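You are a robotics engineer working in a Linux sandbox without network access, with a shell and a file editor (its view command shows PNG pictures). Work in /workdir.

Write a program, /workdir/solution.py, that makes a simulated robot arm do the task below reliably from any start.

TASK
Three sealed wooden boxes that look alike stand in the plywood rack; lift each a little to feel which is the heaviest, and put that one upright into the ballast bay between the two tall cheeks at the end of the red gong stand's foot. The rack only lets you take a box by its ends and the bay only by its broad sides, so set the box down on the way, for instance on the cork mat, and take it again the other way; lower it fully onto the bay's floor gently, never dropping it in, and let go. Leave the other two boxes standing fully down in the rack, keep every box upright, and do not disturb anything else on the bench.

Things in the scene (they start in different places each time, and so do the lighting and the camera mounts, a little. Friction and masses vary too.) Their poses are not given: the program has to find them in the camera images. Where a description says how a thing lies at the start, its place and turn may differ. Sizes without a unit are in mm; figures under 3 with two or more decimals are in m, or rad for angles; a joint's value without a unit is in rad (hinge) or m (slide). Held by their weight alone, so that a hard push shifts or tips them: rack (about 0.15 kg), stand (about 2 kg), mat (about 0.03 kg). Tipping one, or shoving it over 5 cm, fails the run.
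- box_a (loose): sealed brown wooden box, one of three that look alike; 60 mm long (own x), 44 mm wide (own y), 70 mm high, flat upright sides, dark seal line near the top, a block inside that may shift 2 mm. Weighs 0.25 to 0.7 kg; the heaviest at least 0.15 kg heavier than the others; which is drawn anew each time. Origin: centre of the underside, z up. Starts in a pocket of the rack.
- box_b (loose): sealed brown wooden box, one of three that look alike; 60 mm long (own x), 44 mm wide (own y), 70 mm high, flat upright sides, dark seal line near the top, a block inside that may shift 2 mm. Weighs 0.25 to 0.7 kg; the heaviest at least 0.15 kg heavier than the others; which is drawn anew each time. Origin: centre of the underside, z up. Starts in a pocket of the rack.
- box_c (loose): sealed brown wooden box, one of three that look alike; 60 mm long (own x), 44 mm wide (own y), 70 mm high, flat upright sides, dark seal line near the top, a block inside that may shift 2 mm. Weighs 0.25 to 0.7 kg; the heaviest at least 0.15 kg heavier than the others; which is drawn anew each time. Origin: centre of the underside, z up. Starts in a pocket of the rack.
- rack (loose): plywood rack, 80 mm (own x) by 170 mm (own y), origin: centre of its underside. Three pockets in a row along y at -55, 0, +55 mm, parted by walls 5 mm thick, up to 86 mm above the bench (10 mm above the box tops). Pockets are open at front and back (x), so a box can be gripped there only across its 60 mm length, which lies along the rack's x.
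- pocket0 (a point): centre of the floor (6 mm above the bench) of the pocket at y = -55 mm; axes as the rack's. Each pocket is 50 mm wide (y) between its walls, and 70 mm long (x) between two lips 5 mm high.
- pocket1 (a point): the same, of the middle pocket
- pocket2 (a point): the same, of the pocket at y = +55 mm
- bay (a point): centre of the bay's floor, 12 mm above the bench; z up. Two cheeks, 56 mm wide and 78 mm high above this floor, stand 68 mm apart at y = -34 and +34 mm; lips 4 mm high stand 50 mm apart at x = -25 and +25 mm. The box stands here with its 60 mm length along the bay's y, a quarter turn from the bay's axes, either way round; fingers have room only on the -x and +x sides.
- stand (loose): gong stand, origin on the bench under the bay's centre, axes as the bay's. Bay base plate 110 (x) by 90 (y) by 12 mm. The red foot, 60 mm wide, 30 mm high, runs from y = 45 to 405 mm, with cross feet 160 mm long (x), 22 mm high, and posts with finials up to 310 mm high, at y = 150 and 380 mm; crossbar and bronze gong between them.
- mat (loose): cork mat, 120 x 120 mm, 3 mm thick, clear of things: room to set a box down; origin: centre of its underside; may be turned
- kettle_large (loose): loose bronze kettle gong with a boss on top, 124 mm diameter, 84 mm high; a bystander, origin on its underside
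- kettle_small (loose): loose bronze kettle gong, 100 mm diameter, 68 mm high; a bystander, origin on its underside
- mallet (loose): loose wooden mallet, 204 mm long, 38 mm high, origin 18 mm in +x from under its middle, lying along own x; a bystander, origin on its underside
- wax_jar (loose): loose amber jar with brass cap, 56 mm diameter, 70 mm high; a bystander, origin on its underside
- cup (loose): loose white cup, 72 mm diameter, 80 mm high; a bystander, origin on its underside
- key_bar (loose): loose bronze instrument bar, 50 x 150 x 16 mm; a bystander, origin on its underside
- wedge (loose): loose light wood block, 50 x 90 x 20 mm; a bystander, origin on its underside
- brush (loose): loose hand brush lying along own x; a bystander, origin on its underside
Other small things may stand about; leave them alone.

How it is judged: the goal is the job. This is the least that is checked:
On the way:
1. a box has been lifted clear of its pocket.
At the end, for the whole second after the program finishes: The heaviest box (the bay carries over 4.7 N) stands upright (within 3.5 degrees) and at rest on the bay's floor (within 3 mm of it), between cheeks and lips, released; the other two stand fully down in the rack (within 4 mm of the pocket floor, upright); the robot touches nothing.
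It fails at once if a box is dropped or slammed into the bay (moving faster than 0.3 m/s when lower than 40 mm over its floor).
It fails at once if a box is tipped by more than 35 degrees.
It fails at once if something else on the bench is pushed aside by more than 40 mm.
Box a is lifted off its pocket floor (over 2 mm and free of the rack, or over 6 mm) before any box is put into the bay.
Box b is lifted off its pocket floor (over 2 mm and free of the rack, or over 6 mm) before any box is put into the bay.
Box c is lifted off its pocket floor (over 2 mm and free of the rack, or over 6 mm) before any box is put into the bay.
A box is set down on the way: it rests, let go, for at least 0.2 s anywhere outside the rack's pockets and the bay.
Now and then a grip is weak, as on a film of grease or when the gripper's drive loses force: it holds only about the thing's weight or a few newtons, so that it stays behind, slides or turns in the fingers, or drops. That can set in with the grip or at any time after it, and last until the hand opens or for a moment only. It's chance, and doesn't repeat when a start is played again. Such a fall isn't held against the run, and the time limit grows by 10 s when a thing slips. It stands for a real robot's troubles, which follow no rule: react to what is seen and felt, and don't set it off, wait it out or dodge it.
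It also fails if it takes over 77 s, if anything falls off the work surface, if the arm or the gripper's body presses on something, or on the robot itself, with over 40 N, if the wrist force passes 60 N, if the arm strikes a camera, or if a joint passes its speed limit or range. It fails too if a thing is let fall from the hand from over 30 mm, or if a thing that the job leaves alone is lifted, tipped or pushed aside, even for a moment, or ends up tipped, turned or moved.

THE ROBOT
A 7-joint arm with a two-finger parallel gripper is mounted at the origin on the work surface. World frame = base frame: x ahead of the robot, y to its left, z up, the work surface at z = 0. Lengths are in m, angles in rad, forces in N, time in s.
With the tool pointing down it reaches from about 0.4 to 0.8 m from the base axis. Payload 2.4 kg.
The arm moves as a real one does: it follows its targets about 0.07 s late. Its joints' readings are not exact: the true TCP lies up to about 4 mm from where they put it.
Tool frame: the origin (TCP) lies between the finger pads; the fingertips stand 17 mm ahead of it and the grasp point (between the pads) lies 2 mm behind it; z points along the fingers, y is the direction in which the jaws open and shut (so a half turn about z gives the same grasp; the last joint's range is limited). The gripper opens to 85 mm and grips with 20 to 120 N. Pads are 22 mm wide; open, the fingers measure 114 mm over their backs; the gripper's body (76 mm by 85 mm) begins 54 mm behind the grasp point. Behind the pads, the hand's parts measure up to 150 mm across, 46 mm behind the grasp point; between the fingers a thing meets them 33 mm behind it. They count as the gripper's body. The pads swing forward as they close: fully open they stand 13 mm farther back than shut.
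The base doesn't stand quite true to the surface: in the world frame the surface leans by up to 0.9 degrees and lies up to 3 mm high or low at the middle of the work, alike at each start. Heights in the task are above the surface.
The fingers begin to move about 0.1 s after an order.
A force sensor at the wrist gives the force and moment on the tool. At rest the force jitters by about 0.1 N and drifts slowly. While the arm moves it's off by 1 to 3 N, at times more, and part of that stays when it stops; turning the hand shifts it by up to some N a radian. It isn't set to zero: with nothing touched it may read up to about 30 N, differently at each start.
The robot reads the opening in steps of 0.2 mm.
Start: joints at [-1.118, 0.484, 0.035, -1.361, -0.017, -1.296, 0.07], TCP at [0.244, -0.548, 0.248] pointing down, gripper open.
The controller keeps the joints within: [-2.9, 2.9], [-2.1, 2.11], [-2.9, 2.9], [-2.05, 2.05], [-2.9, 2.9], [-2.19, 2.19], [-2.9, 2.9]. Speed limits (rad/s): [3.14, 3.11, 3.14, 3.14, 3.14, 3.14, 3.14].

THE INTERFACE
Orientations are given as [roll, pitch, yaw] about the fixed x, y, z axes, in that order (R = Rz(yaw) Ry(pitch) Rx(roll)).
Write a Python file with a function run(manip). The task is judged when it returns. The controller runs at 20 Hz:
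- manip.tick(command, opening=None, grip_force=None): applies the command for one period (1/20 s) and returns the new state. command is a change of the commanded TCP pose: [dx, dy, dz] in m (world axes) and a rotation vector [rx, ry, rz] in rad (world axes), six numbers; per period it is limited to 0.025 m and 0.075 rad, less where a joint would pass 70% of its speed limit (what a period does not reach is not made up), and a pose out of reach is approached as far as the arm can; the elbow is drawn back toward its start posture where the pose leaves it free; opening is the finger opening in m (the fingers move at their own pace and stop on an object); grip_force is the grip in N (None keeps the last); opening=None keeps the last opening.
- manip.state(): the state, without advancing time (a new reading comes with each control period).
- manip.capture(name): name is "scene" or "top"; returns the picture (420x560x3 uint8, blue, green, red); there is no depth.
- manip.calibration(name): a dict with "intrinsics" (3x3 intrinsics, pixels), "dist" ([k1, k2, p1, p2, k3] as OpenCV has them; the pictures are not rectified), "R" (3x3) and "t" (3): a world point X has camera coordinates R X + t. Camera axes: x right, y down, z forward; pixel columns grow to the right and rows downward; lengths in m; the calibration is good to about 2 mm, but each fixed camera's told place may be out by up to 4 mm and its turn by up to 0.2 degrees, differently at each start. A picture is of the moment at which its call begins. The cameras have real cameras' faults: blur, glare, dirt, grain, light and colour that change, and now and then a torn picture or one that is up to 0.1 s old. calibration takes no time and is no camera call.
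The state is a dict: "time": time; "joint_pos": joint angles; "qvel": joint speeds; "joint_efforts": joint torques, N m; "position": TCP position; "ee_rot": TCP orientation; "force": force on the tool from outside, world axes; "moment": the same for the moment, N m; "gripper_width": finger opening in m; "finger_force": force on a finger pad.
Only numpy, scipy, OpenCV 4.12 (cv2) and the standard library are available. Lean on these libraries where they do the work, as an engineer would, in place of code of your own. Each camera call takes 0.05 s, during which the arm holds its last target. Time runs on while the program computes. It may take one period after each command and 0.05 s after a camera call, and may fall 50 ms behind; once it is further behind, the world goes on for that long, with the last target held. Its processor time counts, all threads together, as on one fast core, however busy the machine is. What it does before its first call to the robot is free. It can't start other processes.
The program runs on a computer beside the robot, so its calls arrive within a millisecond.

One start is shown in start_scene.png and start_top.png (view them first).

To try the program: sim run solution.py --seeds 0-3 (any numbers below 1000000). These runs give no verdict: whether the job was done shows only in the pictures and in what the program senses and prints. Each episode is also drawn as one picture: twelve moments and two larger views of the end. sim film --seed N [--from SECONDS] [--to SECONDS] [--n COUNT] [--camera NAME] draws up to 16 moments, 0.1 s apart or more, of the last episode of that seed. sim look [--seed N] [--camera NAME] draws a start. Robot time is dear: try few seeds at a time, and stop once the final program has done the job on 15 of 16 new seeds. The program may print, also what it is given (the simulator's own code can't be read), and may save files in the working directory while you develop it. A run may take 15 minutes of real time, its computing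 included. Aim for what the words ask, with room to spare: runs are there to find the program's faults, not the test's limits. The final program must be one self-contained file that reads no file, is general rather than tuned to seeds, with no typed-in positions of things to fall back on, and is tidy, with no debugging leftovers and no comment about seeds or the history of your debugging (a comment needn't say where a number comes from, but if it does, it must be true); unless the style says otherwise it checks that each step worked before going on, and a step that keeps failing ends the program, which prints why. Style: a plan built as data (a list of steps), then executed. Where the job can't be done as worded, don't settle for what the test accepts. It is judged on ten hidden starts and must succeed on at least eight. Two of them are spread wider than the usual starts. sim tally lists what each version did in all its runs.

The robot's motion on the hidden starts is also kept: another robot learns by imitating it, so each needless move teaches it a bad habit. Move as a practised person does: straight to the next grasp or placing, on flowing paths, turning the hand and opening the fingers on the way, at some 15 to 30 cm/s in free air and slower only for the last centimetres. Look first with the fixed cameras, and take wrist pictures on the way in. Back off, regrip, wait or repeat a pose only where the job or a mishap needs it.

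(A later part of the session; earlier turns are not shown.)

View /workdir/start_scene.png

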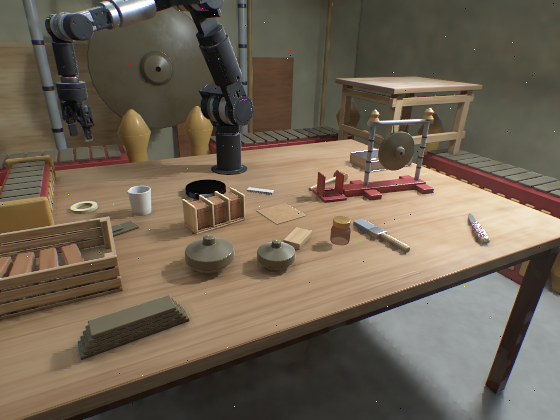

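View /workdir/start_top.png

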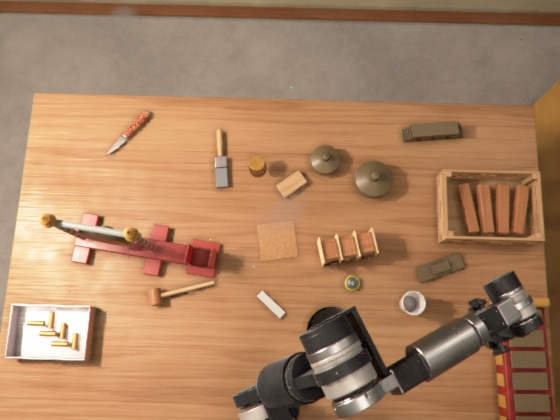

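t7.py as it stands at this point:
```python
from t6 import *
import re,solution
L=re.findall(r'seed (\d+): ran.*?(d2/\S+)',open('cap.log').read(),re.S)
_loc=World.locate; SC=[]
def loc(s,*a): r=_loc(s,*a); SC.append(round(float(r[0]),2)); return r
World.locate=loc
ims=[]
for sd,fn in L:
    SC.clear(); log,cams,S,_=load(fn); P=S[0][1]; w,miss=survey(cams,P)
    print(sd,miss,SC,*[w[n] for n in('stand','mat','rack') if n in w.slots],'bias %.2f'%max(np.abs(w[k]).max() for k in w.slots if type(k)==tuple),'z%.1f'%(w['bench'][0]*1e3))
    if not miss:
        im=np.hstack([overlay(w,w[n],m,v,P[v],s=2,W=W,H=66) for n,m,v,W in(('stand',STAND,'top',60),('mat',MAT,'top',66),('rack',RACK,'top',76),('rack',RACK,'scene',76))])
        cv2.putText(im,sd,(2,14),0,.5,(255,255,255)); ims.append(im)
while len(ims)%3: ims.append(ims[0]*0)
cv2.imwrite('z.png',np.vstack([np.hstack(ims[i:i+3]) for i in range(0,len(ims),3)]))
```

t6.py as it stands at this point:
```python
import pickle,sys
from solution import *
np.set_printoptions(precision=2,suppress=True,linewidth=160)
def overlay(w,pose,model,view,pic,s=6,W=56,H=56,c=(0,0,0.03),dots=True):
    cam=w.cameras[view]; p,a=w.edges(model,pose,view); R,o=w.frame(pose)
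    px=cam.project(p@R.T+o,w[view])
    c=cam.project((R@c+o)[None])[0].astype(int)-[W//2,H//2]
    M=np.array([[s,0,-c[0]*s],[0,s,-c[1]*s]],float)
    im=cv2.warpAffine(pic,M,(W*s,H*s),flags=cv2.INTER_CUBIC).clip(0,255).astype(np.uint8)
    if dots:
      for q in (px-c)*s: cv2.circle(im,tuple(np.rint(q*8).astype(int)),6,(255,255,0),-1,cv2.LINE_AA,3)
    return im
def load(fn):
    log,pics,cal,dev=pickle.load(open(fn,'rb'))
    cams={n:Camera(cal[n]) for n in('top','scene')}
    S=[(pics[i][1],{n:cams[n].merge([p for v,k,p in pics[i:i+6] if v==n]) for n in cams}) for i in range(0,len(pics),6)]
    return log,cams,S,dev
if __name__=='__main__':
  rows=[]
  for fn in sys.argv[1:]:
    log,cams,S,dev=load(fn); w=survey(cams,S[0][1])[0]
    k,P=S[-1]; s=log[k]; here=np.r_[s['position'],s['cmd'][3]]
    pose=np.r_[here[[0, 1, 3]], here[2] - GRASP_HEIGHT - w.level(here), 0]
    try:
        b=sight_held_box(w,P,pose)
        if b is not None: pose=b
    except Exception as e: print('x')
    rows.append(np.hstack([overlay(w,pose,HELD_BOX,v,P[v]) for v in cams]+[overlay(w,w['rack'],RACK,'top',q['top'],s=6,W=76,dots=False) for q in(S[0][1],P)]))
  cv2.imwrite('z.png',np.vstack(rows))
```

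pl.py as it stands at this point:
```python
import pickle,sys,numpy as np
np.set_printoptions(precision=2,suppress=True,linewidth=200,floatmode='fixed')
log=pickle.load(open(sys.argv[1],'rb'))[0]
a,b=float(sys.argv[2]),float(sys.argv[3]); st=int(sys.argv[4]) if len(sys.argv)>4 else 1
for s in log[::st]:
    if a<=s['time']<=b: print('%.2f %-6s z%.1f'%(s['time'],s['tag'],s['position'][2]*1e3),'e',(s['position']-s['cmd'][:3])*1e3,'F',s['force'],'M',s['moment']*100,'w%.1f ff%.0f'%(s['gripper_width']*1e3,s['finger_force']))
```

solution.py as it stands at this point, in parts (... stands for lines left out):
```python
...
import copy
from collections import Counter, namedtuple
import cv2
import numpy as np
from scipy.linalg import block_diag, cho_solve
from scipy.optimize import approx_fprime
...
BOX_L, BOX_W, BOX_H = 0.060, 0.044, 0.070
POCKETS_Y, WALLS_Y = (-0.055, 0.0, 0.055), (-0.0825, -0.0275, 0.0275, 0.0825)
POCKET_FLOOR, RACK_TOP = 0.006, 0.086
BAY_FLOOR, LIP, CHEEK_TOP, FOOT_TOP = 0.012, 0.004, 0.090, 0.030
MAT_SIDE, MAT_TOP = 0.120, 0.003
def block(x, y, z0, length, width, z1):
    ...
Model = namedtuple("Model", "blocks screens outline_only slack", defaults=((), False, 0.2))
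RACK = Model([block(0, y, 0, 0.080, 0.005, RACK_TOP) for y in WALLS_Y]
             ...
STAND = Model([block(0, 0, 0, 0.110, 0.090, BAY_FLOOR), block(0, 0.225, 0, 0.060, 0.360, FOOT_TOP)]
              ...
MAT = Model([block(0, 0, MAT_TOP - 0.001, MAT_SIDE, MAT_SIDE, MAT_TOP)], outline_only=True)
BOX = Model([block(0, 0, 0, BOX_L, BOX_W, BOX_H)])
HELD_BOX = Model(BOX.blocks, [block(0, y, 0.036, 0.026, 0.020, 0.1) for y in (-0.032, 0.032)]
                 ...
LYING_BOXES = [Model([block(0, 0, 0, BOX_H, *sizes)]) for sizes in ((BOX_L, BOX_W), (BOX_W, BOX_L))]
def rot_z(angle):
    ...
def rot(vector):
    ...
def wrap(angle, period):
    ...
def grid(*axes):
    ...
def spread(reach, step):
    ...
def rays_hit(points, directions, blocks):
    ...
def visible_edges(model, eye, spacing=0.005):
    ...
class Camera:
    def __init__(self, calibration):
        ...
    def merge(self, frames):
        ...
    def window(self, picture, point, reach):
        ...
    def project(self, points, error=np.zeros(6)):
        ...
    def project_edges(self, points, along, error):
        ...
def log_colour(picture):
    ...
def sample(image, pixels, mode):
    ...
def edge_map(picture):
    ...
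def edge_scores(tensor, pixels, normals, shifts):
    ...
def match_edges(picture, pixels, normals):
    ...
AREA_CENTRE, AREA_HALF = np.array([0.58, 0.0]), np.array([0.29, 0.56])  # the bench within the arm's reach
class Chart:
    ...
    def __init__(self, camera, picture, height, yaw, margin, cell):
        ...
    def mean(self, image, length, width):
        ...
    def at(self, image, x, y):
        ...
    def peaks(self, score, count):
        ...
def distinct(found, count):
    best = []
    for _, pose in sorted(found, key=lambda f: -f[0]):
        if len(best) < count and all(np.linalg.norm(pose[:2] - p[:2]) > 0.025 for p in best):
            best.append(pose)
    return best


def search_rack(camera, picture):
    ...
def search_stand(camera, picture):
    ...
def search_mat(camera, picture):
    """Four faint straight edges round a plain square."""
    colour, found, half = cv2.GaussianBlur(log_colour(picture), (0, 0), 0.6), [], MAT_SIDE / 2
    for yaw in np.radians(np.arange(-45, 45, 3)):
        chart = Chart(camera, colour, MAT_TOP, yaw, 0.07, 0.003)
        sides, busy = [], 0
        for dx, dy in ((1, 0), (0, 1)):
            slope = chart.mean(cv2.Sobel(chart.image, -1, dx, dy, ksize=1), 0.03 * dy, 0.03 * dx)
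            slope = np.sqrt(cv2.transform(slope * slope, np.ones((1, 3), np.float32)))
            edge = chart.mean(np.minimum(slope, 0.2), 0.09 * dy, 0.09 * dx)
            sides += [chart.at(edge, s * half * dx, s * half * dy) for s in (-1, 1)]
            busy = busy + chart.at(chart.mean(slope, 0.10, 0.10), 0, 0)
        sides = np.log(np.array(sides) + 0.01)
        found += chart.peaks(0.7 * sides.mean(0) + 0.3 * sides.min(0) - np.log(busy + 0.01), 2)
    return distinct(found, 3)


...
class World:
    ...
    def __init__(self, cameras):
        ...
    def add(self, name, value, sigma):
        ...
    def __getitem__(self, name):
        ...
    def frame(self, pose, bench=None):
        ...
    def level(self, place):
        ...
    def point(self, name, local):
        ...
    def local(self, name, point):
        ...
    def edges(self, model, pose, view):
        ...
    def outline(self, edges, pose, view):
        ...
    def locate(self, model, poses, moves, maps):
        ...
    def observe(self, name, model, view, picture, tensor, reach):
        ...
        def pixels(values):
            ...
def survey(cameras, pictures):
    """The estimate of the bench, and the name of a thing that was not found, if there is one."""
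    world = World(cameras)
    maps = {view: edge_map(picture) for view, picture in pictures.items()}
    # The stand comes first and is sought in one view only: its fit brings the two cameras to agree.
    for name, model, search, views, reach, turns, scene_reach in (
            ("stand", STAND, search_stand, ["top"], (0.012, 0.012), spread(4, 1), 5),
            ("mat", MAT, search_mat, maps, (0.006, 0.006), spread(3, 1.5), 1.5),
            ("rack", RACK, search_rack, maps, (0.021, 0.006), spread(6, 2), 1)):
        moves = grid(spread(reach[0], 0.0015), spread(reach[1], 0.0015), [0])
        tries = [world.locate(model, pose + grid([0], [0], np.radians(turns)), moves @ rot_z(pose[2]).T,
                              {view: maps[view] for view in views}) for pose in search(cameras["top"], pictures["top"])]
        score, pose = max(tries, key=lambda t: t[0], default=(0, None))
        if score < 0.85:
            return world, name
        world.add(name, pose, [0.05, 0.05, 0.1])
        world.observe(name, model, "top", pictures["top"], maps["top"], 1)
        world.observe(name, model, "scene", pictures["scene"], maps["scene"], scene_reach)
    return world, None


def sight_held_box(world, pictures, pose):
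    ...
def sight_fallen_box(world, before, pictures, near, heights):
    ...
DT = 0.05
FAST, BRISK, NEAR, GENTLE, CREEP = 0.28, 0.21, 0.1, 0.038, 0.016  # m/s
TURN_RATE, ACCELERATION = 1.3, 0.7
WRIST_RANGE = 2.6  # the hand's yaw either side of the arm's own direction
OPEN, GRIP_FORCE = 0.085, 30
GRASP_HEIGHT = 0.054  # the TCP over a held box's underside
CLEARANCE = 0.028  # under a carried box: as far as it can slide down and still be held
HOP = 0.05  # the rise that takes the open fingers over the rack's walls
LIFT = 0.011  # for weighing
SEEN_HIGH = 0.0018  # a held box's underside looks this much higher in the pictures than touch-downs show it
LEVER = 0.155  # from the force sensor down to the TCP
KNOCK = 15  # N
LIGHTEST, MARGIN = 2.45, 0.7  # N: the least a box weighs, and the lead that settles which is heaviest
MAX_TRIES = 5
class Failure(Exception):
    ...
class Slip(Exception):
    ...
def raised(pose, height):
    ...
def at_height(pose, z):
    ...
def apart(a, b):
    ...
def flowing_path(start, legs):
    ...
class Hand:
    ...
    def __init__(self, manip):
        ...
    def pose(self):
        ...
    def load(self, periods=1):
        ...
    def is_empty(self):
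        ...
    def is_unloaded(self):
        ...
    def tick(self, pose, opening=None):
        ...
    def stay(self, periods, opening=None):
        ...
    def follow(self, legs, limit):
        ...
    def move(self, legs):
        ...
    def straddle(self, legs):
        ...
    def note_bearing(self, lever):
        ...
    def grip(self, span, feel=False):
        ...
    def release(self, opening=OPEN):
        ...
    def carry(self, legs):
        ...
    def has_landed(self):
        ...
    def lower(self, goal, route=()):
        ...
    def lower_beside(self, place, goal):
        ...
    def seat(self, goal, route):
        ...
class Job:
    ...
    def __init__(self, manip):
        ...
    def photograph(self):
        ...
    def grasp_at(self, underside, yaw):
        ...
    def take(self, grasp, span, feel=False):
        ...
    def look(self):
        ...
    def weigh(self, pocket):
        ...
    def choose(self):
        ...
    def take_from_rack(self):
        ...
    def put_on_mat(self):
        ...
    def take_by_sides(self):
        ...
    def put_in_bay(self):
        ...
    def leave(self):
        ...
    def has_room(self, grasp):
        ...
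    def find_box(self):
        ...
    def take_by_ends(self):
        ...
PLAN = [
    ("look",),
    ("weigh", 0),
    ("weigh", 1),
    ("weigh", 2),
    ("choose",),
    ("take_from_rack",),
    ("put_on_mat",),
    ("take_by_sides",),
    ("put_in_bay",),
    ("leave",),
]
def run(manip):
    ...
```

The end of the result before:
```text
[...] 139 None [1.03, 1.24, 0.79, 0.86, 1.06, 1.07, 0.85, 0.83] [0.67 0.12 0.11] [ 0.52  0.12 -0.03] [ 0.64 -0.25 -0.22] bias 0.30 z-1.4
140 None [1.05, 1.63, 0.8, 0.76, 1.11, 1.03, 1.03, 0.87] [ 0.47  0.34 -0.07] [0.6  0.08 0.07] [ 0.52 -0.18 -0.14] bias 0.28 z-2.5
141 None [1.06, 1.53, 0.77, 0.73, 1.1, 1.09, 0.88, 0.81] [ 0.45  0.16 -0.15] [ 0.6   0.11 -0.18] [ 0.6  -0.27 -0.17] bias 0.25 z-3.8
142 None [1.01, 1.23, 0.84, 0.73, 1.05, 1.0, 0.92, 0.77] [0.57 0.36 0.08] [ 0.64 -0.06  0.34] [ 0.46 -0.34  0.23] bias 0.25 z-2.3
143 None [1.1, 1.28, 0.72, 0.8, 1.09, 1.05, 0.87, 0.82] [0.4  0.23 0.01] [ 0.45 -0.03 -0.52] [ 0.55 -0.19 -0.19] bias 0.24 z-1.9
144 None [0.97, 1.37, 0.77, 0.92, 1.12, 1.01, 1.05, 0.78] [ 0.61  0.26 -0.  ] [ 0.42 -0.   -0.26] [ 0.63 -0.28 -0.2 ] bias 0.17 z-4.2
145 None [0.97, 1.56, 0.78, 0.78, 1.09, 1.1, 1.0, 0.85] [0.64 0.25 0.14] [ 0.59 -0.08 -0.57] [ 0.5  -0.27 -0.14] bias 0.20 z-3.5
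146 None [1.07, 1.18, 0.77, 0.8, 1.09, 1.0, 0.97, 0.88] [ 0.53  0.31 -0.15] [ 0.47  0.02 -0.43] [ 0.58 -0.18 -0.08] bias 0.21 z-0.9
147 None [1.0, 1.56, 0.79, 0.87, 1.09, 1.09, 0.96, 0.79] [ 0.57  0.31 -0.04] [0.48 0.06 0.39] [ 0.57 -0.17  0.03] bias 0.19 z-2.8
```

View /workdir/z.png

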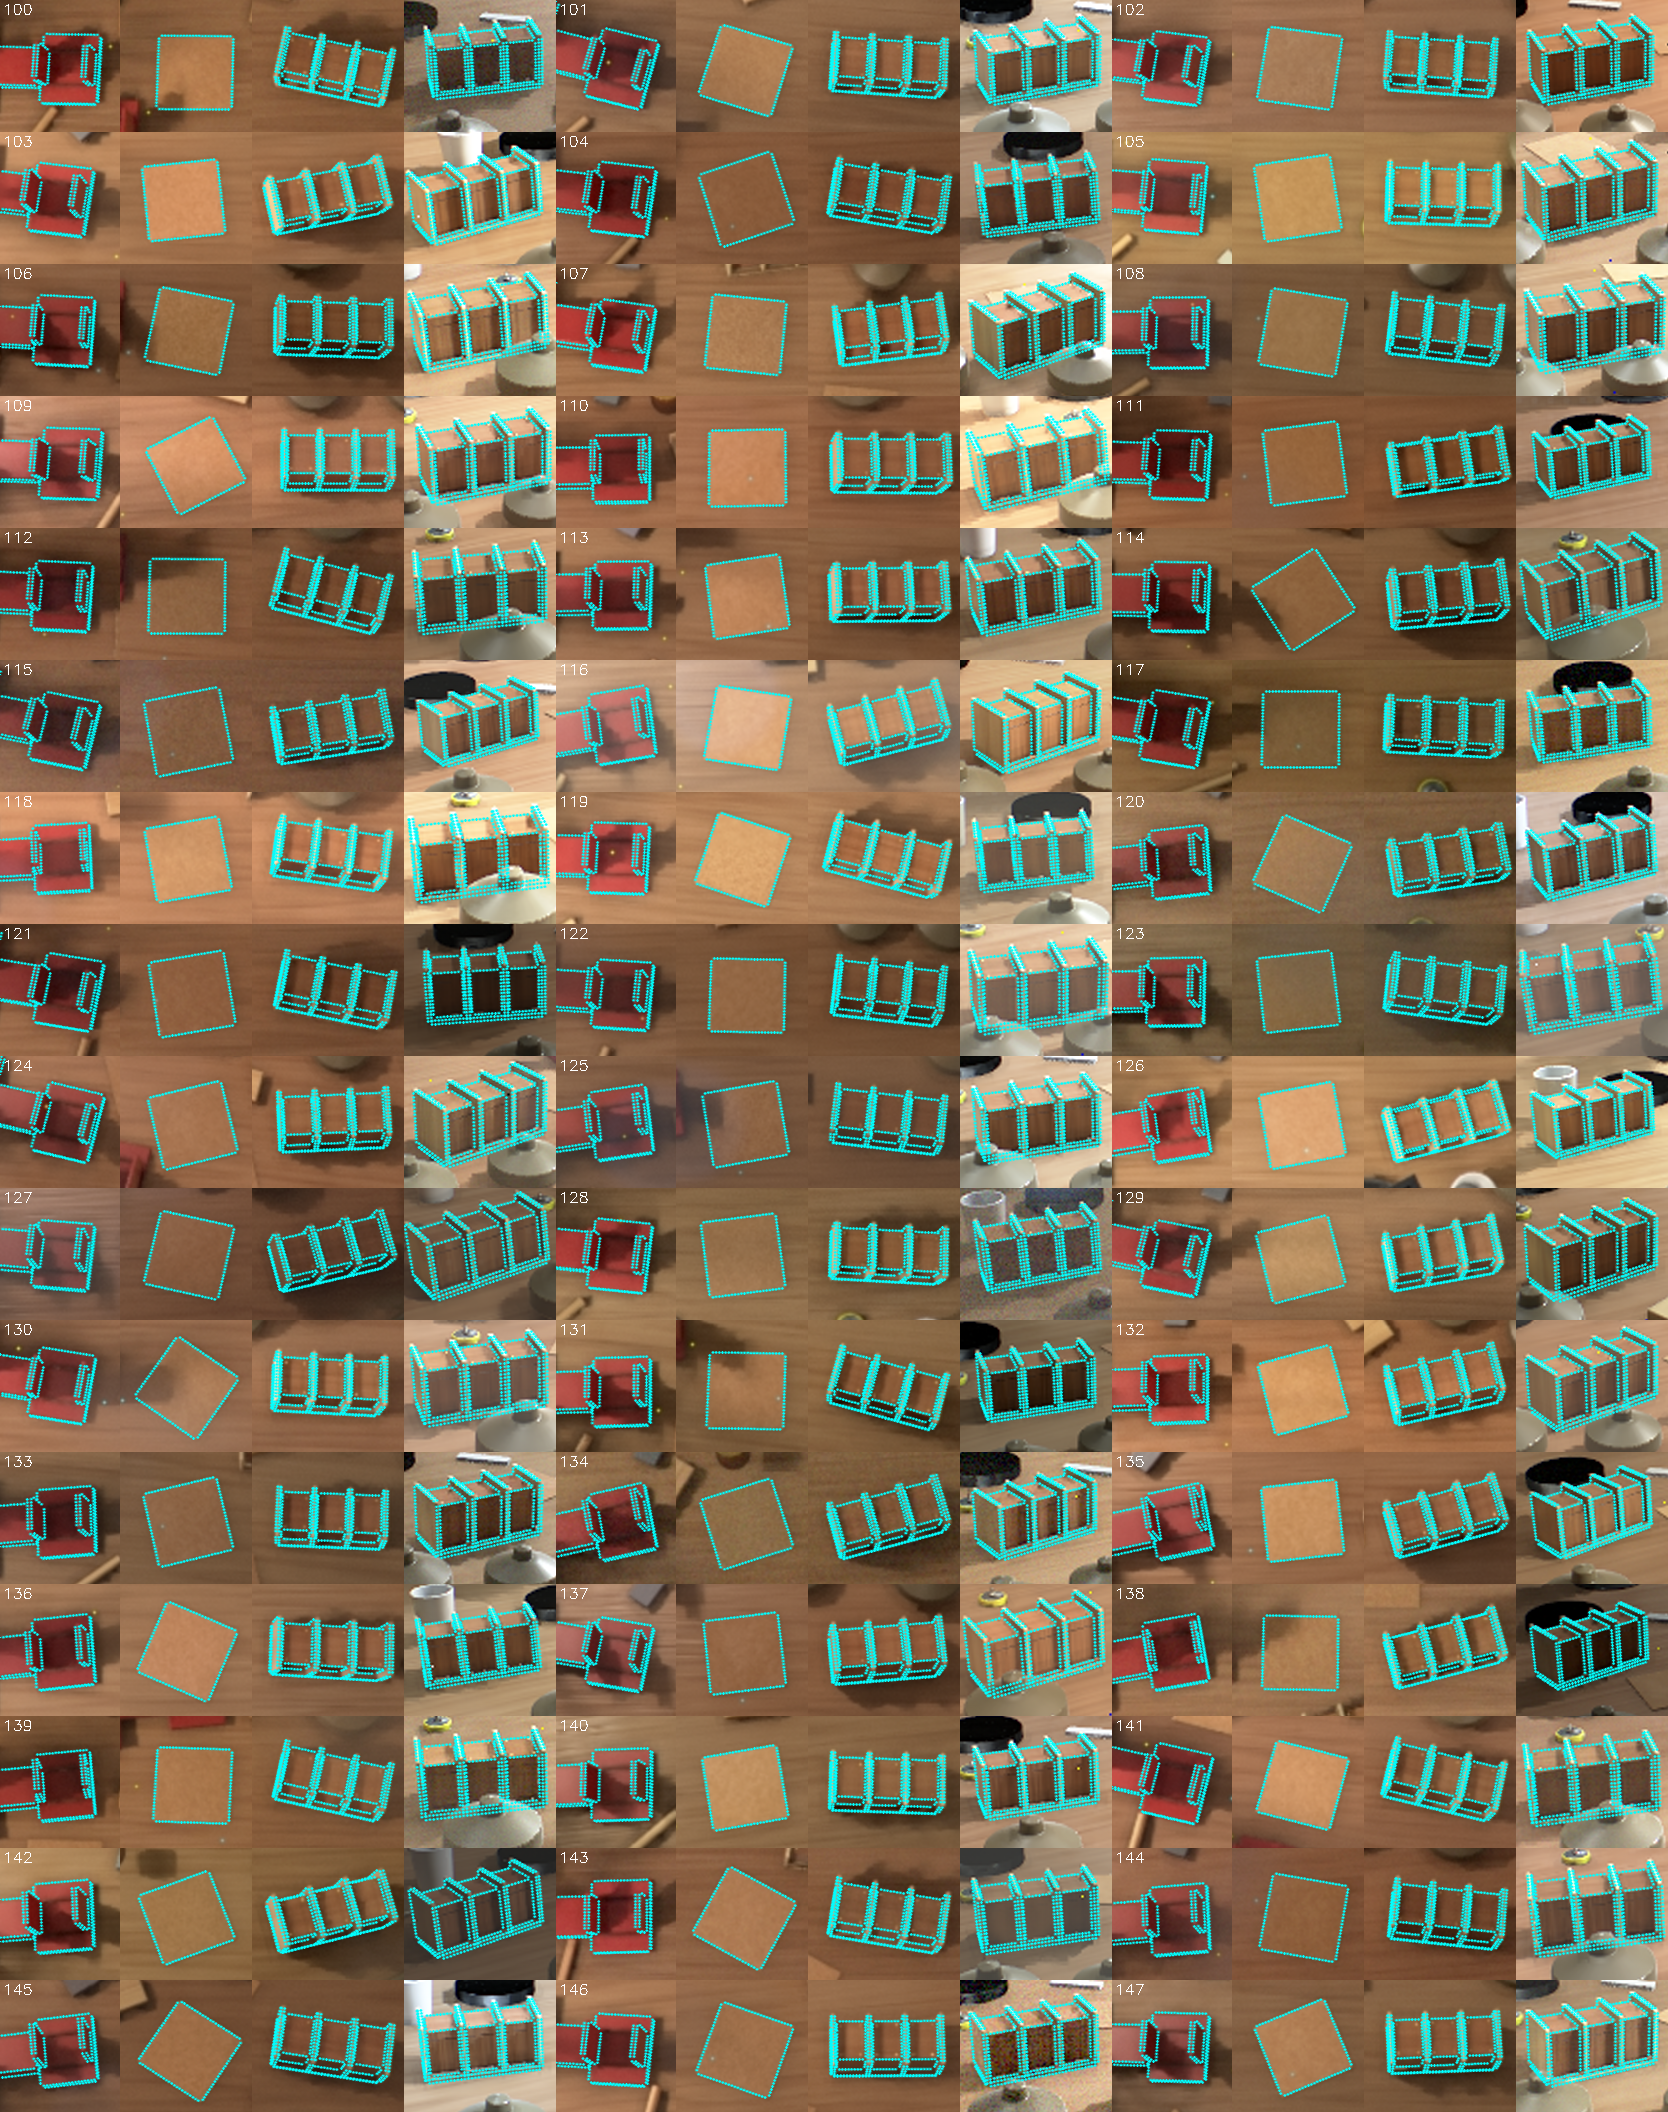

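```bash
cd /workdir; python3 t7.py | sed 's/None \[[^]]*\]//' > before.txt; python3 - <<'E'
s=open('solution.py').read()
def rep(a,b):
    global s
    assert a in s,a
    s=s.replace(a,b)
rep('''    for _, pose in sorted(found, key=lambda f: -f[0]):
        if len(best) < count and all(np.linalg.norm(pose[:2] - p[:2]) > 0.025 for p in best):
            best.append(pose)
''','''    for merit, pose in sorted(found, key=lambda f: -f[0]):
        if len(best) < count and all(np.linalg.norm(pose[:2] - p[:2]) > 0.025 for _, p in best):
            best.append((merit, pose))
''')
rep('''np.log(busy + 0.01), 2)
    return distinct(found, 3)''','''np.log(busy + 0.01), 2)
    return distinct(found, 5)''')
rep('''        tries = [world.locate(model, pose + grid([0], [0], np.radians(turns)), moves @ rot_z(pose[2]).T,
                              {view: maps[view] for view in views}) for pose in search(cameras["top"], pictures["top"])]
        score, pose = max(tries, key=lambda t: t[0], default=(0, None))
''','''        tries = [(merit, *world.locate(model, pose + grid([0], [0], np.radians(turns)), moves @ rot_z(pose[2]).T,
                                       {view: maps[view] for view in views}))
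                 for merit, pose in search(cameras["top"], pictures["top"])]
        _, score, pose = max(tries, key=lambda t: 0.2 * t[0] + t[1], default=(0, 0, None))
''')
rep("if score < 0.85:","if score < 0.82:")
open('solution.py','w').write(s)
E
python3 t7.py | sed 's/None \[[^]]*\]//' | diff - before.txt
cat solution.py devtail.py probe.py > dev.py; for s in 110 118 138 143 127; do sim run dev.py --seeds $s > o$s.txt & done; wait; cat o1??.txt; python3 t6.py $(cat o1??.txt | grep -o 'logs/.*pkl')
```

View /workdir/z.png

```text
3c3
< 102  [ 0.53  0.33 -0.15] [ 0.51  0.09 -0.16] [ 0.6  -0.12 -0.1 ] bias 0.19 z-0.7
---
> 102  [ 0.53  0.33 -0.15] [ 0.51  0.09 -0.16] [ 0.59 -0.12 -0.1 ] bias 0.20 z-0.7
9c9
< 108  [0.48 0.23 0.06] [ 0.43  0.   -0.12] [ 0.67 -0.18 -0.07] bias 0.32 z-2.0
---
> 108  [0.48 0.23 0.06] [ 0.43  0.   -0.12] [ 0.67 -0.18 -0.07] bias 0.31 z-2.0
13c13
< 112  [ 0.56  0.18 -0.01] [0.52 0.03 0.04] [ 0.65 -0.26 -0.22] bias 0.30 z-1.5
---
> 112  [ 0.56  0.18 -0.01] [0.52 0.03 0.03] [ 0.65 -0.25 -0.22] bias 0.29 z-1.8
32c32
< 131  [0.5  0.28 0.12] [0.41 0.12 0.08] [ 0.52 -0.14 -0.18] bias 0.23 z-3.6
---
> 131  [0.5  0.28 0.12] [0.41 0.12 0.08] [ 0.52 -0.14 -0.18] bias 0.24 z-3.6
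40c40
< 139  [0.67 0.12 0.11] [ 0.52  0.12 -0.03] [ 0.64 -0.25 -0.22] bias 0.29 z-1.3
---
> 139  [0.67 0.12 0.11] [ 0.52  0.12 -0.03] [ 0.64 -0.25 -0.22] bias 0.30 z-1.4
46c46
< 145  [0.64 0.25 0.14] [ 0.59 -0.08 -0.57] [ 0.5  -0.27 -0.14] bias 0.19 z-3.5
---
> 145  [0.64 0.25 0.14] [ 0.59 -0.08 -0.57] [ 0.5  -0.27 -0.14] bias 0.20 z-3.5
seed 110: ran (31.14 s, 0.84 s of it while the program computed)
  peaks (forces smoothed over 0.04 s; joint_speed as a share of its limit): {'wrist_N': 15.97, 'joint_speed': 0.38}
  printed:
    feel [ 2.3 -0.   0.   0. ]
    weights along the rack (N): [3.58, 6.35, 3.56]
    held 1.15
    shift [ 6.3 -4.4 -1. ] [ 0.1 -0.3] pickz 1.0
    bay [ 0.1 -0.4 -0.7  0. ]
    TRUE-goal [ 0.7 -1. ] z -0.7 gaps [7.7 6. ]
    the heaviest box stands in the bay
    logs/217969061.pkl
seed 110 drawn, picture: /workdir/pics/film_76_110.png
1 run
seed 118: ran (28.52 s, 1.52 s of it while the program computed)
  peaks (forces smoothed over 0.04 s; joint_speed as a share of its limit): {'wrist_N': 12.0, 'joint_speed': 0.37}
  printed:
    feel [ 5.3 -0.8  0.   0. ]
    weights along the rack (N): [3.31, 3.61, 6.19]
    held 1.15
    shift [ 5.7 -4.1 -1.9] [ 0.1 -1.4] pickz 1.0
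    bay [-0.1 -0.4  1.5  0. ]
    TRUE-goal [ 2.9 -2. ] z 1.5 gaps [7.7 6.1]
    the heaviest box stands in the bay
    logs/217953271.pkl
seed 118 drawn, picture: /workdir/pics/film_79_118.png
1 run
seed 127: ran (31.75 s, 1.1 s of it while the program computed)
  peaks (forces smoothed over 0.04 s; joint_speed as a share of its limit): {'wrist_N': 13.17, 'joint_speed': 0.37}
  printed:
    weights along the rack (N): [5.99, 3.06, 3.53]
    held 1.06
    shift [ 3.5 -5.5  1.7] [0.2 0.4] pickz 1.3
    bay [ 0.1 -0.4 -1.3  0. ]
    TRUE-goal [-0.6  0.3] z -1.3 gaps [7.7 5.9]
    the heaviest box stands in the bay
    logs/217968443.pkl
seed 127 drawn, picture: /workdir/pics/film_77_127.png
1 run
seed 138: ran (32.46 s, 1.36 s of it while the program computed)
  peaks (forces smoothed over 0.04 s; joint_speed as a share of its limit): {'wrist_N': 22.39, 'joint_speed': 0.36}
  printed:
    feel [2.3 0.5 0.  0. ]
    weights along the rack (N): [3.67, 6.23, 3.5]
    held 1.09
    shift [ 2.7 -4.6  0.2] [0.1 0.2] pickz 1.5
    bay [ 0.8 -0.6  2.8  0. ]
    TRUE-goal [ 2.3 -0.4] z 2.8 gaps [7.9 6. ]
    the heaviest box stands in the bay
    logs/217969090.pkl
seed 138 drawn, picture: /workdir/pics/film_78_138.png
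1 run
seed 143: ran (28.32 s, 1.43 s of it while the program computed)
  peaks (forces smoothed over 0.04 s; joint_speed as a share of its limit): {'wrist_N': 24.46, 'joint_speed': 0.39}
  printed:
    weights along the rack (N): [3.27, 3.83, 6.59]
    held 1.12
    shift [ 1.3 -4.4  0.3] [ 0.2 -0.4] pickz 1.2
    bay [-0.1 -0.5 -0.3  0. ]
    TRUE-goal [ 0.5 -0.8] z -0.3 gaps [7.5 5.8]
    the heaviest box stands in the bay
    logs/217964798.pkl
seed 143 drawn, picture: /workdir/pics/film_80_143.png
1 run
held 1.13
held 1.15
held 1.06
held 1.09
held 1.12
```

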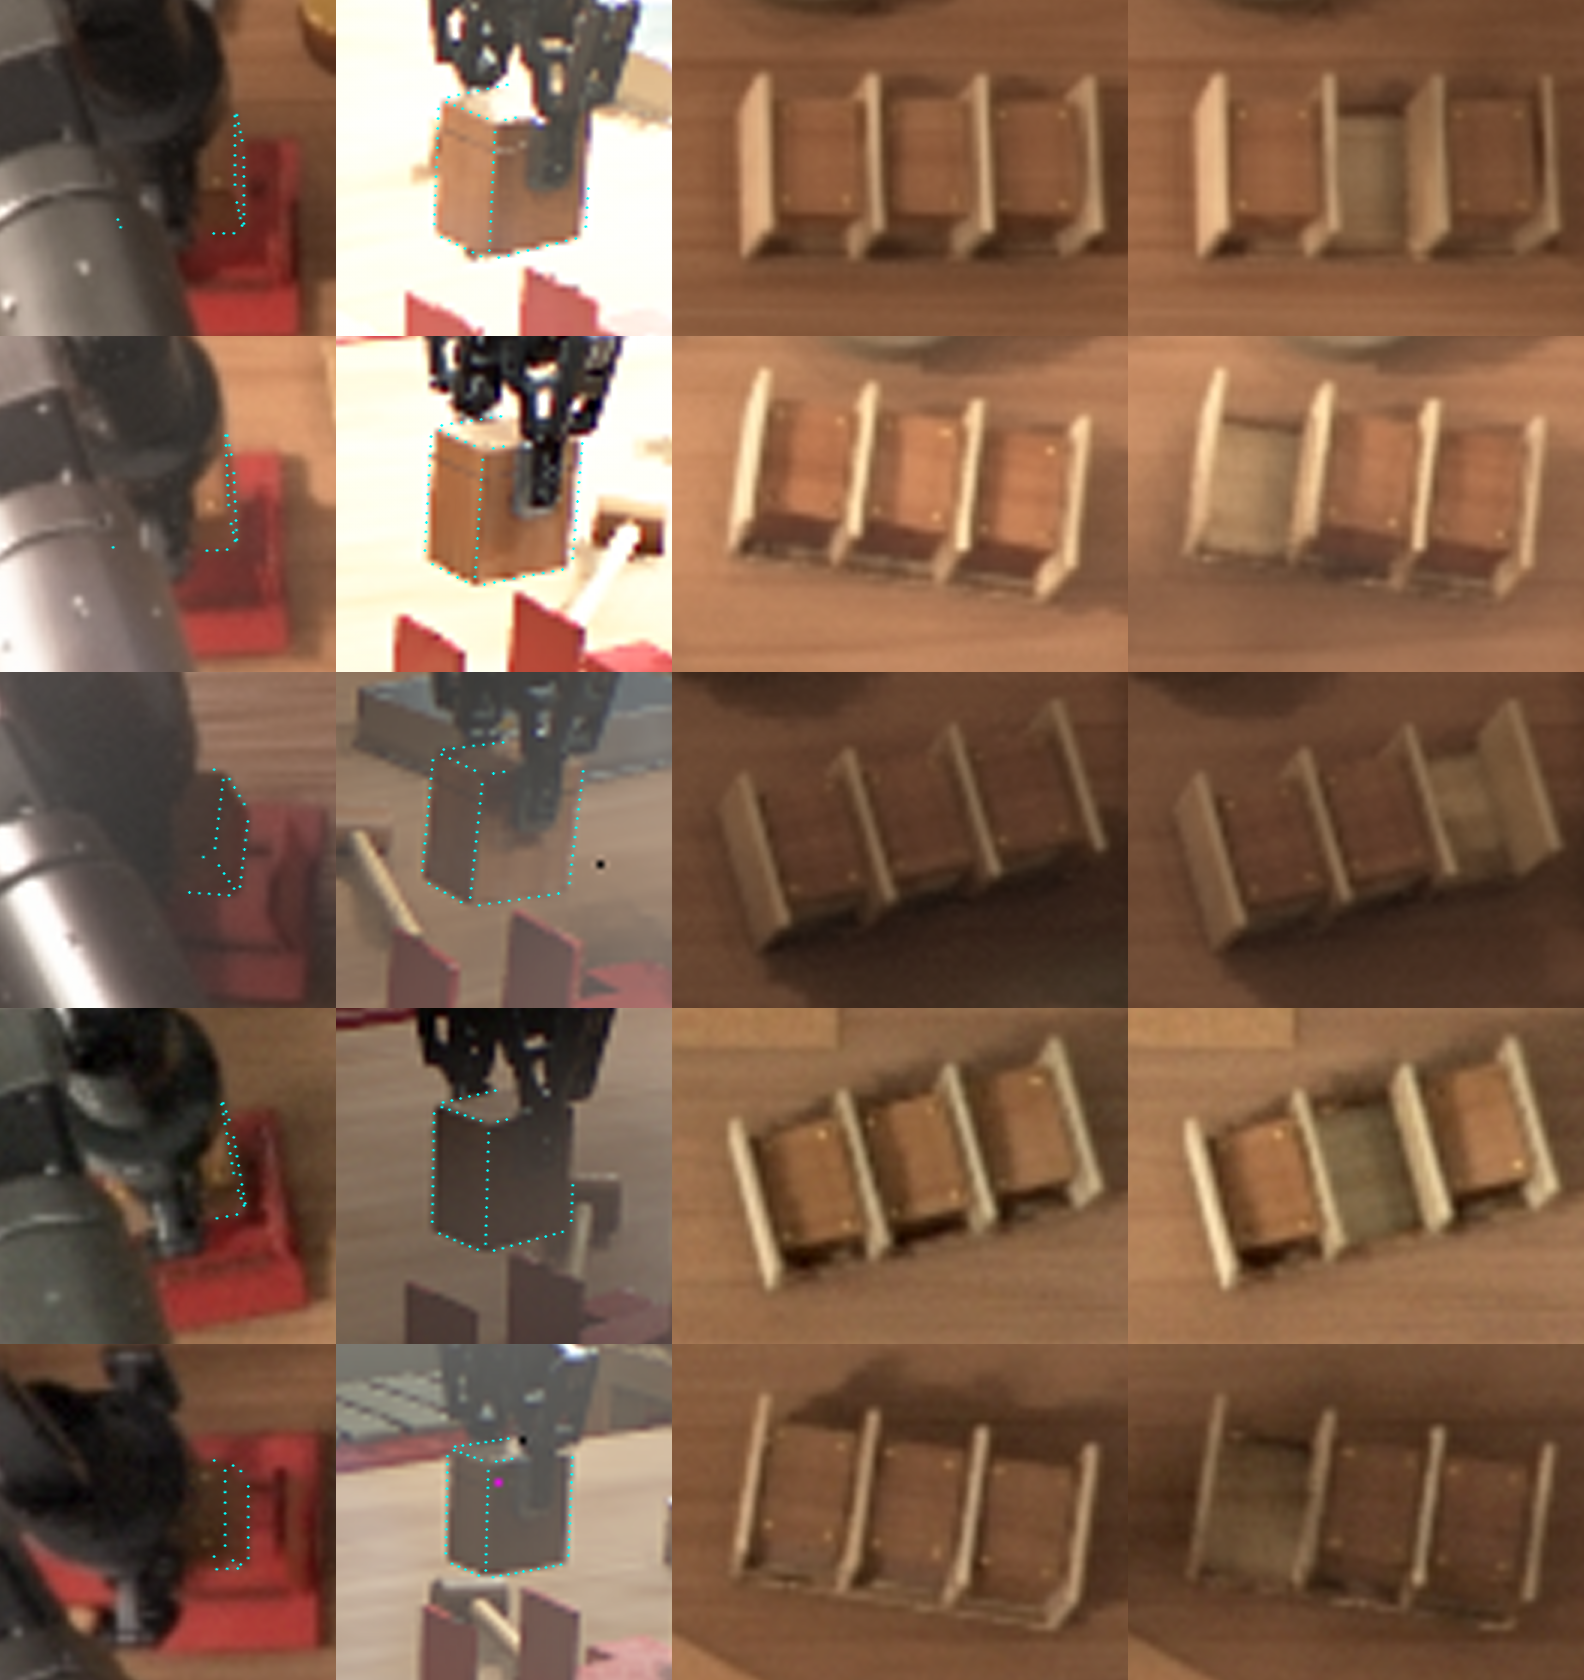

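```bash
cd /workdir; python3 pl.py logs/217969090.pkl 20 27 | grep put_in_bay | tail -75 | awk 'NR%2' | cut -c1-160; cat > t8.py <<'E'
from t6 import *
import glob,solution,io,contextlib
R=[]
for fn in sorted(glob.glob('logs/*.pkl')):
    log,pics,cal,dev=pickle.load(open(fn,'rb'))
    if not dev or 'stood' not in dev: continue
    log,cams,S,dev=load(fn); w=survey(cams,S[0][1])[0]; k,P=S[-1]; s=log[k]; here=np.r_[s['position'],s['cmd'][3]]
    R.append((fn,w,P,here,dev))
pickle.dump(R,open('truth.pkl','wb'))
E
python3 t8.py; cat > t9.py <<'E'
from t6 import *
import io,contextlib
R=pickle.load(open('truth.pkl','rb'))
_add=World.add
def ev(sig=None,off=0):
    out=[]
    for fn,w,P,here,dev in R:
        hk=here[2]-dev['pick'][2]+w.level(dev['pick'])+MAT_TOP-w.level(here)
        def add(s,n,v,sg):
            if n=='box' and sig: v=v.copy(); v[3]=hk+off; sg=list(sg); sg[3]=sig
            _add(s,n,v,sg)
        World.add=add
        with contextlib.redirect_stdout(io.StringIO()): b=sight_held_box(w,P,np.r_[here[[0, 1, 3]], hk, 0])
        ax,u=w.frame(b); fl=w.point('stand',[0,0,BAY_FLOOR]); g=here[:3]+fl-u+np.r_[-ax[:2,2]*BOX_H/2,0]
        out.append(np.r_[(np.r_[dev['c'],dev['z']]-g)*1e3,(b[3]-hk)*1e3,(dev['z']-(here[2]+fl[2]-hk-w.level(here)))*1e3,w['stand'][1]])
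    return np.array(out)
o=ev(); print(o); print(o.mean(0),o.std(0))
for sig in(.001,.0005):
  for off in(0,.001): o=ev(sig,off); print(sig,off,o.mean(0),o.std(0),np.abs(o).max(0))
E
python3 t9.py
```

```text
22.16 put_in_bay/seat/lower/carry z133.7 e [ 0.54 -0.17  6.04] F [ -1.25  -5.10 -17.70] M [-11.01  -9.08   4.99] w43.6 ff32
22.26 put_in_bay/seat/lower/carry z124.6 e [ 0.60 -0.19  6.76] F [ -0.91  -5.36 -18.09] M [ -9.70 -11.71   5.52] w43.6 ff32
22.36 put_in_bay/seat/lower/carry z113.9 e [-0.01 -0.36  5.95] F [ -1.48  -5.14 -15.48] M [-14.01  -6.58   5.97] w43.6 ff29
22.46 put_in_bay/seat/lower/carry z103.7 e [-0.18 -0.34  5.44] F [ -2.00  -5.61 -17.77] M [-10.29 -12.01   3.73] w43.4 ff44
22.56 put_in_bay/seat/lower/carry z95.1 e [-0.34 -0.37  2.33] F [ -0.65  -4.92 -19.11] M [-12.28 -10.01   4.30] w43.4 ff44
22.66 put_in_bay/seat/lower/carry z90.7 e [-0.36 -0.38  1.68] F [ -1.22  -4.74 -18.50] M [-12.16  -8.89   5.64] w43.4 ff44
22.76 put_in_bay/seat/lower/carry z88.0 e [ 0.36 -0.27  2.66] F [ -0.84  -4.54 -18.04] M [-11.29 -12.60   5.38] w43.4 ff44
22.86 put_in_bay/seat/lower/carry z84.5 e [ 0.41 -0.27  2.92] F [ -1.11  -5.49 -18.51] M [-12.33 -10.73   7.63] w43.4 ff44
22.96 put_in_bay/seat/lower/carry z80.6 e [ 0.24 -0.31  2.75] F [ -1.12  -5.02 -17.94] M [-12.23 -11.27   4.94] w43.4 ff44
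23.06 put_in_bay/seat/lower/carry z76.7 e [ 0.17 -0.32  2.61] F [ -1.13  -4.85 -18.27] M [-10.88 -11.00   5.63] w43.4 ff44
23.16 put_in_bay/seat/lower/carry z72.9 e [ 0.16 -0.32  2.55] F [ -0.91  -4.94 -18.10] M [-10.24 -12.09   6.26] w43.4 ff44
23.26 put_in_bay/seat/lower/carry z69.5 e [ 0.02 -0.33  1.27] F [ -1.24  -4.84 -18.85] M [-13.00 -11.33   5.44] w43.4 ff44
23.36 put_in_bay/seat/lower/carry/has_landed z69.0 e [ 0.01 -0.40  0.46] F [-1.76 -4.73 -3.82] M [ 9.59 37.72  0.08] w43.4 ff46
23.46 put_in_bay/seat/lower_beside/move/follow z69.1 e [-0.07 -0.37 -0.05] F [  0.15  -4.69 -13.12] M [  2.81 -24.69   2.17] w43.4 ff45
23.56 put_in_bay/seat/lower_beside/move/follow z69.3 e [-0.70 -0.34 -1.40] F [ -0.99  -4.82 -18.67] M [ -9.16 -11.68   6.14] w43.4 ff44
23.66 put_in_bay/seat/lower_beside/move/follow z70.4 e [-1.83 -0.46 -0.65] F [ -0.88  -4.90 -18.12] M [-12.39  -5.63   5.01] w43.4 ff44
23.76 put_in_bay/seat/lower_beside/move/follow z71.4 e [-0.73 -0.35  0.28] F [ -0.95  -5.04 -18.18] M [-12.28 -14.66   8.06] w43.4 ff44
23.86 put_in_bay/seat/lower_beside z71.3 e [ 0.36 -0.28  0.22] F [ -0.84  -4.87 -18.30] M [-10.19 -13.16   4.44] w43.4 ff44
23.96 put_in_bay/seat/lower_beside/lower/carry z70.7 e [-0.17 -0.42  1.77] F [ -1.30  -4.81 -18.24] M [-11.91 -12.67   6.37] w43.4 ff44
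24.06 put_in_bay/seat/lower_beside/lower/carry z69.0 e [-0.19 -0.55  1.67] F [-4.11 -3.32 -0.75] M [33.33 85.06  4.31] w43.4 ff46
24.16 put_in_bay/seat/lower_beside/lower/carry/has_landed z69.1 e [-0.01 -0.46  0.50] F [ -1.63  -5.06 -15.06] M [-8.63  2.33  5.84] w43.4 ff44
24.26 put_in_bay/seat/lower_beside/move/follow z69.2 e [-0.11 -0.38 -0.64] F [ -1.33  -4.98 -18.52] M [-12.00  -8.56   4.28] w43.4 ff44
24.36 put_in_bay/seat/lower_beside/move/follow z69.8 e [-0.56 -0.33 -1.28] F [ -1.05  -4.85 -18.63] M [-12.29  -9.07   5.30] w43.4 ff44
24.46 put_in_bay/seat/lower_beside/move/follow z71.1 e [-0.87 -0.45  0.01] F [ -1.14  -5.20 -18.34] M [-11.22 -10.51   4.82] w43.4 ff44
24.56 put_in_bay/seat/lower_beside z71.6 e [-0.48 -0.41  0.43] F [ -3.67  -5.46 -17.83] M [-19.29  43.74   1.11] w43.4 ff44
24.66 put_in_bay/seat/lower_beside/lower/carry z71.2 e [-0.44 -0.46  0.97] F [ -2.50  -5.32 -18.04] M [-14.25  14.73   3.96] w43.4 ff44
24.76 put_in_bay/seat/lower_beside/lower/carry z69.9 e [-0.41 -0.50  1.77] F [ -3.82  -5.26 -17.57] M [-21.32  42.81   0.42] w43.4 ff44
24.86 put_in_bay/seat/lower_beside/lower/carry/has_landed z69.0 e [-0.16 -0.57  0.39] F [-6.61 -5.14 -3.48] M [ -0.76 130.54   3.54] w43.4 ff46
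24.96 put_in_bay/seat/lower_beside/move/follow z69.1 e [-0.13 -0.50 -0.14] F [ -3.04  -5.30 -14.45] M [-12.76  41.21   3.85] w43.4 ff44
25.06 put_in_bay/seat/lower_beside/move/follow z69.3 e [ 0.05 -0.35 -1.53] F [ -2.88  -5.63 -18.57] M [-24.64  30.67   1.78] w43.4 ff44
25.16 put_in_bay/seat/lower_beside/move/follow z70.1 e [ 1.46 -0.00 -0.98] F [ -2.42  -5.46 -18.87] M [-15.73  19.25   1.97] w43.4 ff44
25.26 put_in_bay/seat/lower_beside/move/follow z71.4 e [2.38 0.10 0.33] F [ -1.07  -5.28 -18.34] M [-11.18 -13.58   3.84] w43.4 ff44
25.36 put_in_bay/seat/lower_beside/move/follow z71.6 e [1.92 0.03 0.54] F [ -1.06  -5.24 -18.46] M [-10.74  -8.97   3.79] w43.4 ff44
25.46 put_in_bay/seat/lower_beside z71.5 e [ 0.54 -0.21  0.45] F [ -1.24  -4.95 -18.24] M [-11.46  -6.08   4.54] w43.4 ff44
25.56 put_in_bay/seat/lower_beside/lower/carry z71.6 e [ 0.18 -0.30  1.33] F [ -1.21  -5.12 -18.33] M [-11.89  -7.43   5.13] w43.4 ff44
25.66 put_in_bay/seat/lower_beside/lower/carry z71.0 e [ 0.87 -0.18  2.87] F [ -0.72  -5.10 -17.76] M [-10.95 -12.21   5.00] w43.4 ff44
25.76 put_in_bay/seat/lower_beside/lower/carry z69.1 e [ 0.91 -0.24  2.56] F [-1.80 -5.27 -2.74] M [ 2.74 53.05  5.19] w43.4 ff46
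25.86 put_in_bay/seat/lower_beside/lower/carry/has_landed z69.2 e [ 0.85 -0.22  0.45] F [ -0.13  -4.57 -12.21] M [  5.32 -16.45   2.36] w43.4 ff45
[[ 1.76  0.53  1.98  1.87  0.08  0.31]
 [ 0.93 -0.58  1.67  1.8  -0.13  0.33]
 [-0.57  0.79  1.27  1.32 -0.07  0.32]
 [ 0.43 -0.11  1.82  1.13  0.68  0.29]
 [ 0.65 -0.08  2.17  2.32 -0.17  0.31]
 [ 0.87 -0.4   2.07  1.56  0.5   0.25]
 [ 0.63 -0.28  2.1   0.59  1.52  0.17]
 [ 2.06 -1.43  2.89  2.51  0.35  0.09]
 [ 0.51 -0.81  1.43  0.79  0.64  0.23]
 [-0.63  0.32  0.43 -0.37  0.77  0.22]
 [ 0.41 -0.81  1.06  1.96 -0.91  0.11]
 [ 1.87 -0.24  4.53  1.2   3.31  0.07]]
[ 0.74 -0.26  1.95  1.39  0.55  0.22] [0.82 0.59 0.98 0.77 1.02 0.09]
0.001 0 [ 0.61 -0.06  1.18  0.61  0.55  0.22] [0.78 0.59 0.95 0.36 1.02 0.09] [1.79 0.96 3.9  1.25 3.31 0.33]
0.001 0.001 [ 0.7  -0.23  1.73  1.17  0.55  0.22] [0.77 0.57 0.94 0.35 1.02 0.09] [1.88 1.26 4.44 1.69 3.31 0.33]
0.0005 0 [0.41 0.1  0.78 0.22 0.55 0.22] [0.69 0.57 0.97 0.13 1.02 0.09] [1.62 1.2  3.54 0.41 3.31 0.33]
0.0005 0.001 [ 0.68 -0.21  1.63  1.07  0.55  0.22] [0.72 0.56 0.97 0.13 1.02 0.09] [1.84 1.19 4.37 1.27 3.31 0.33]
```

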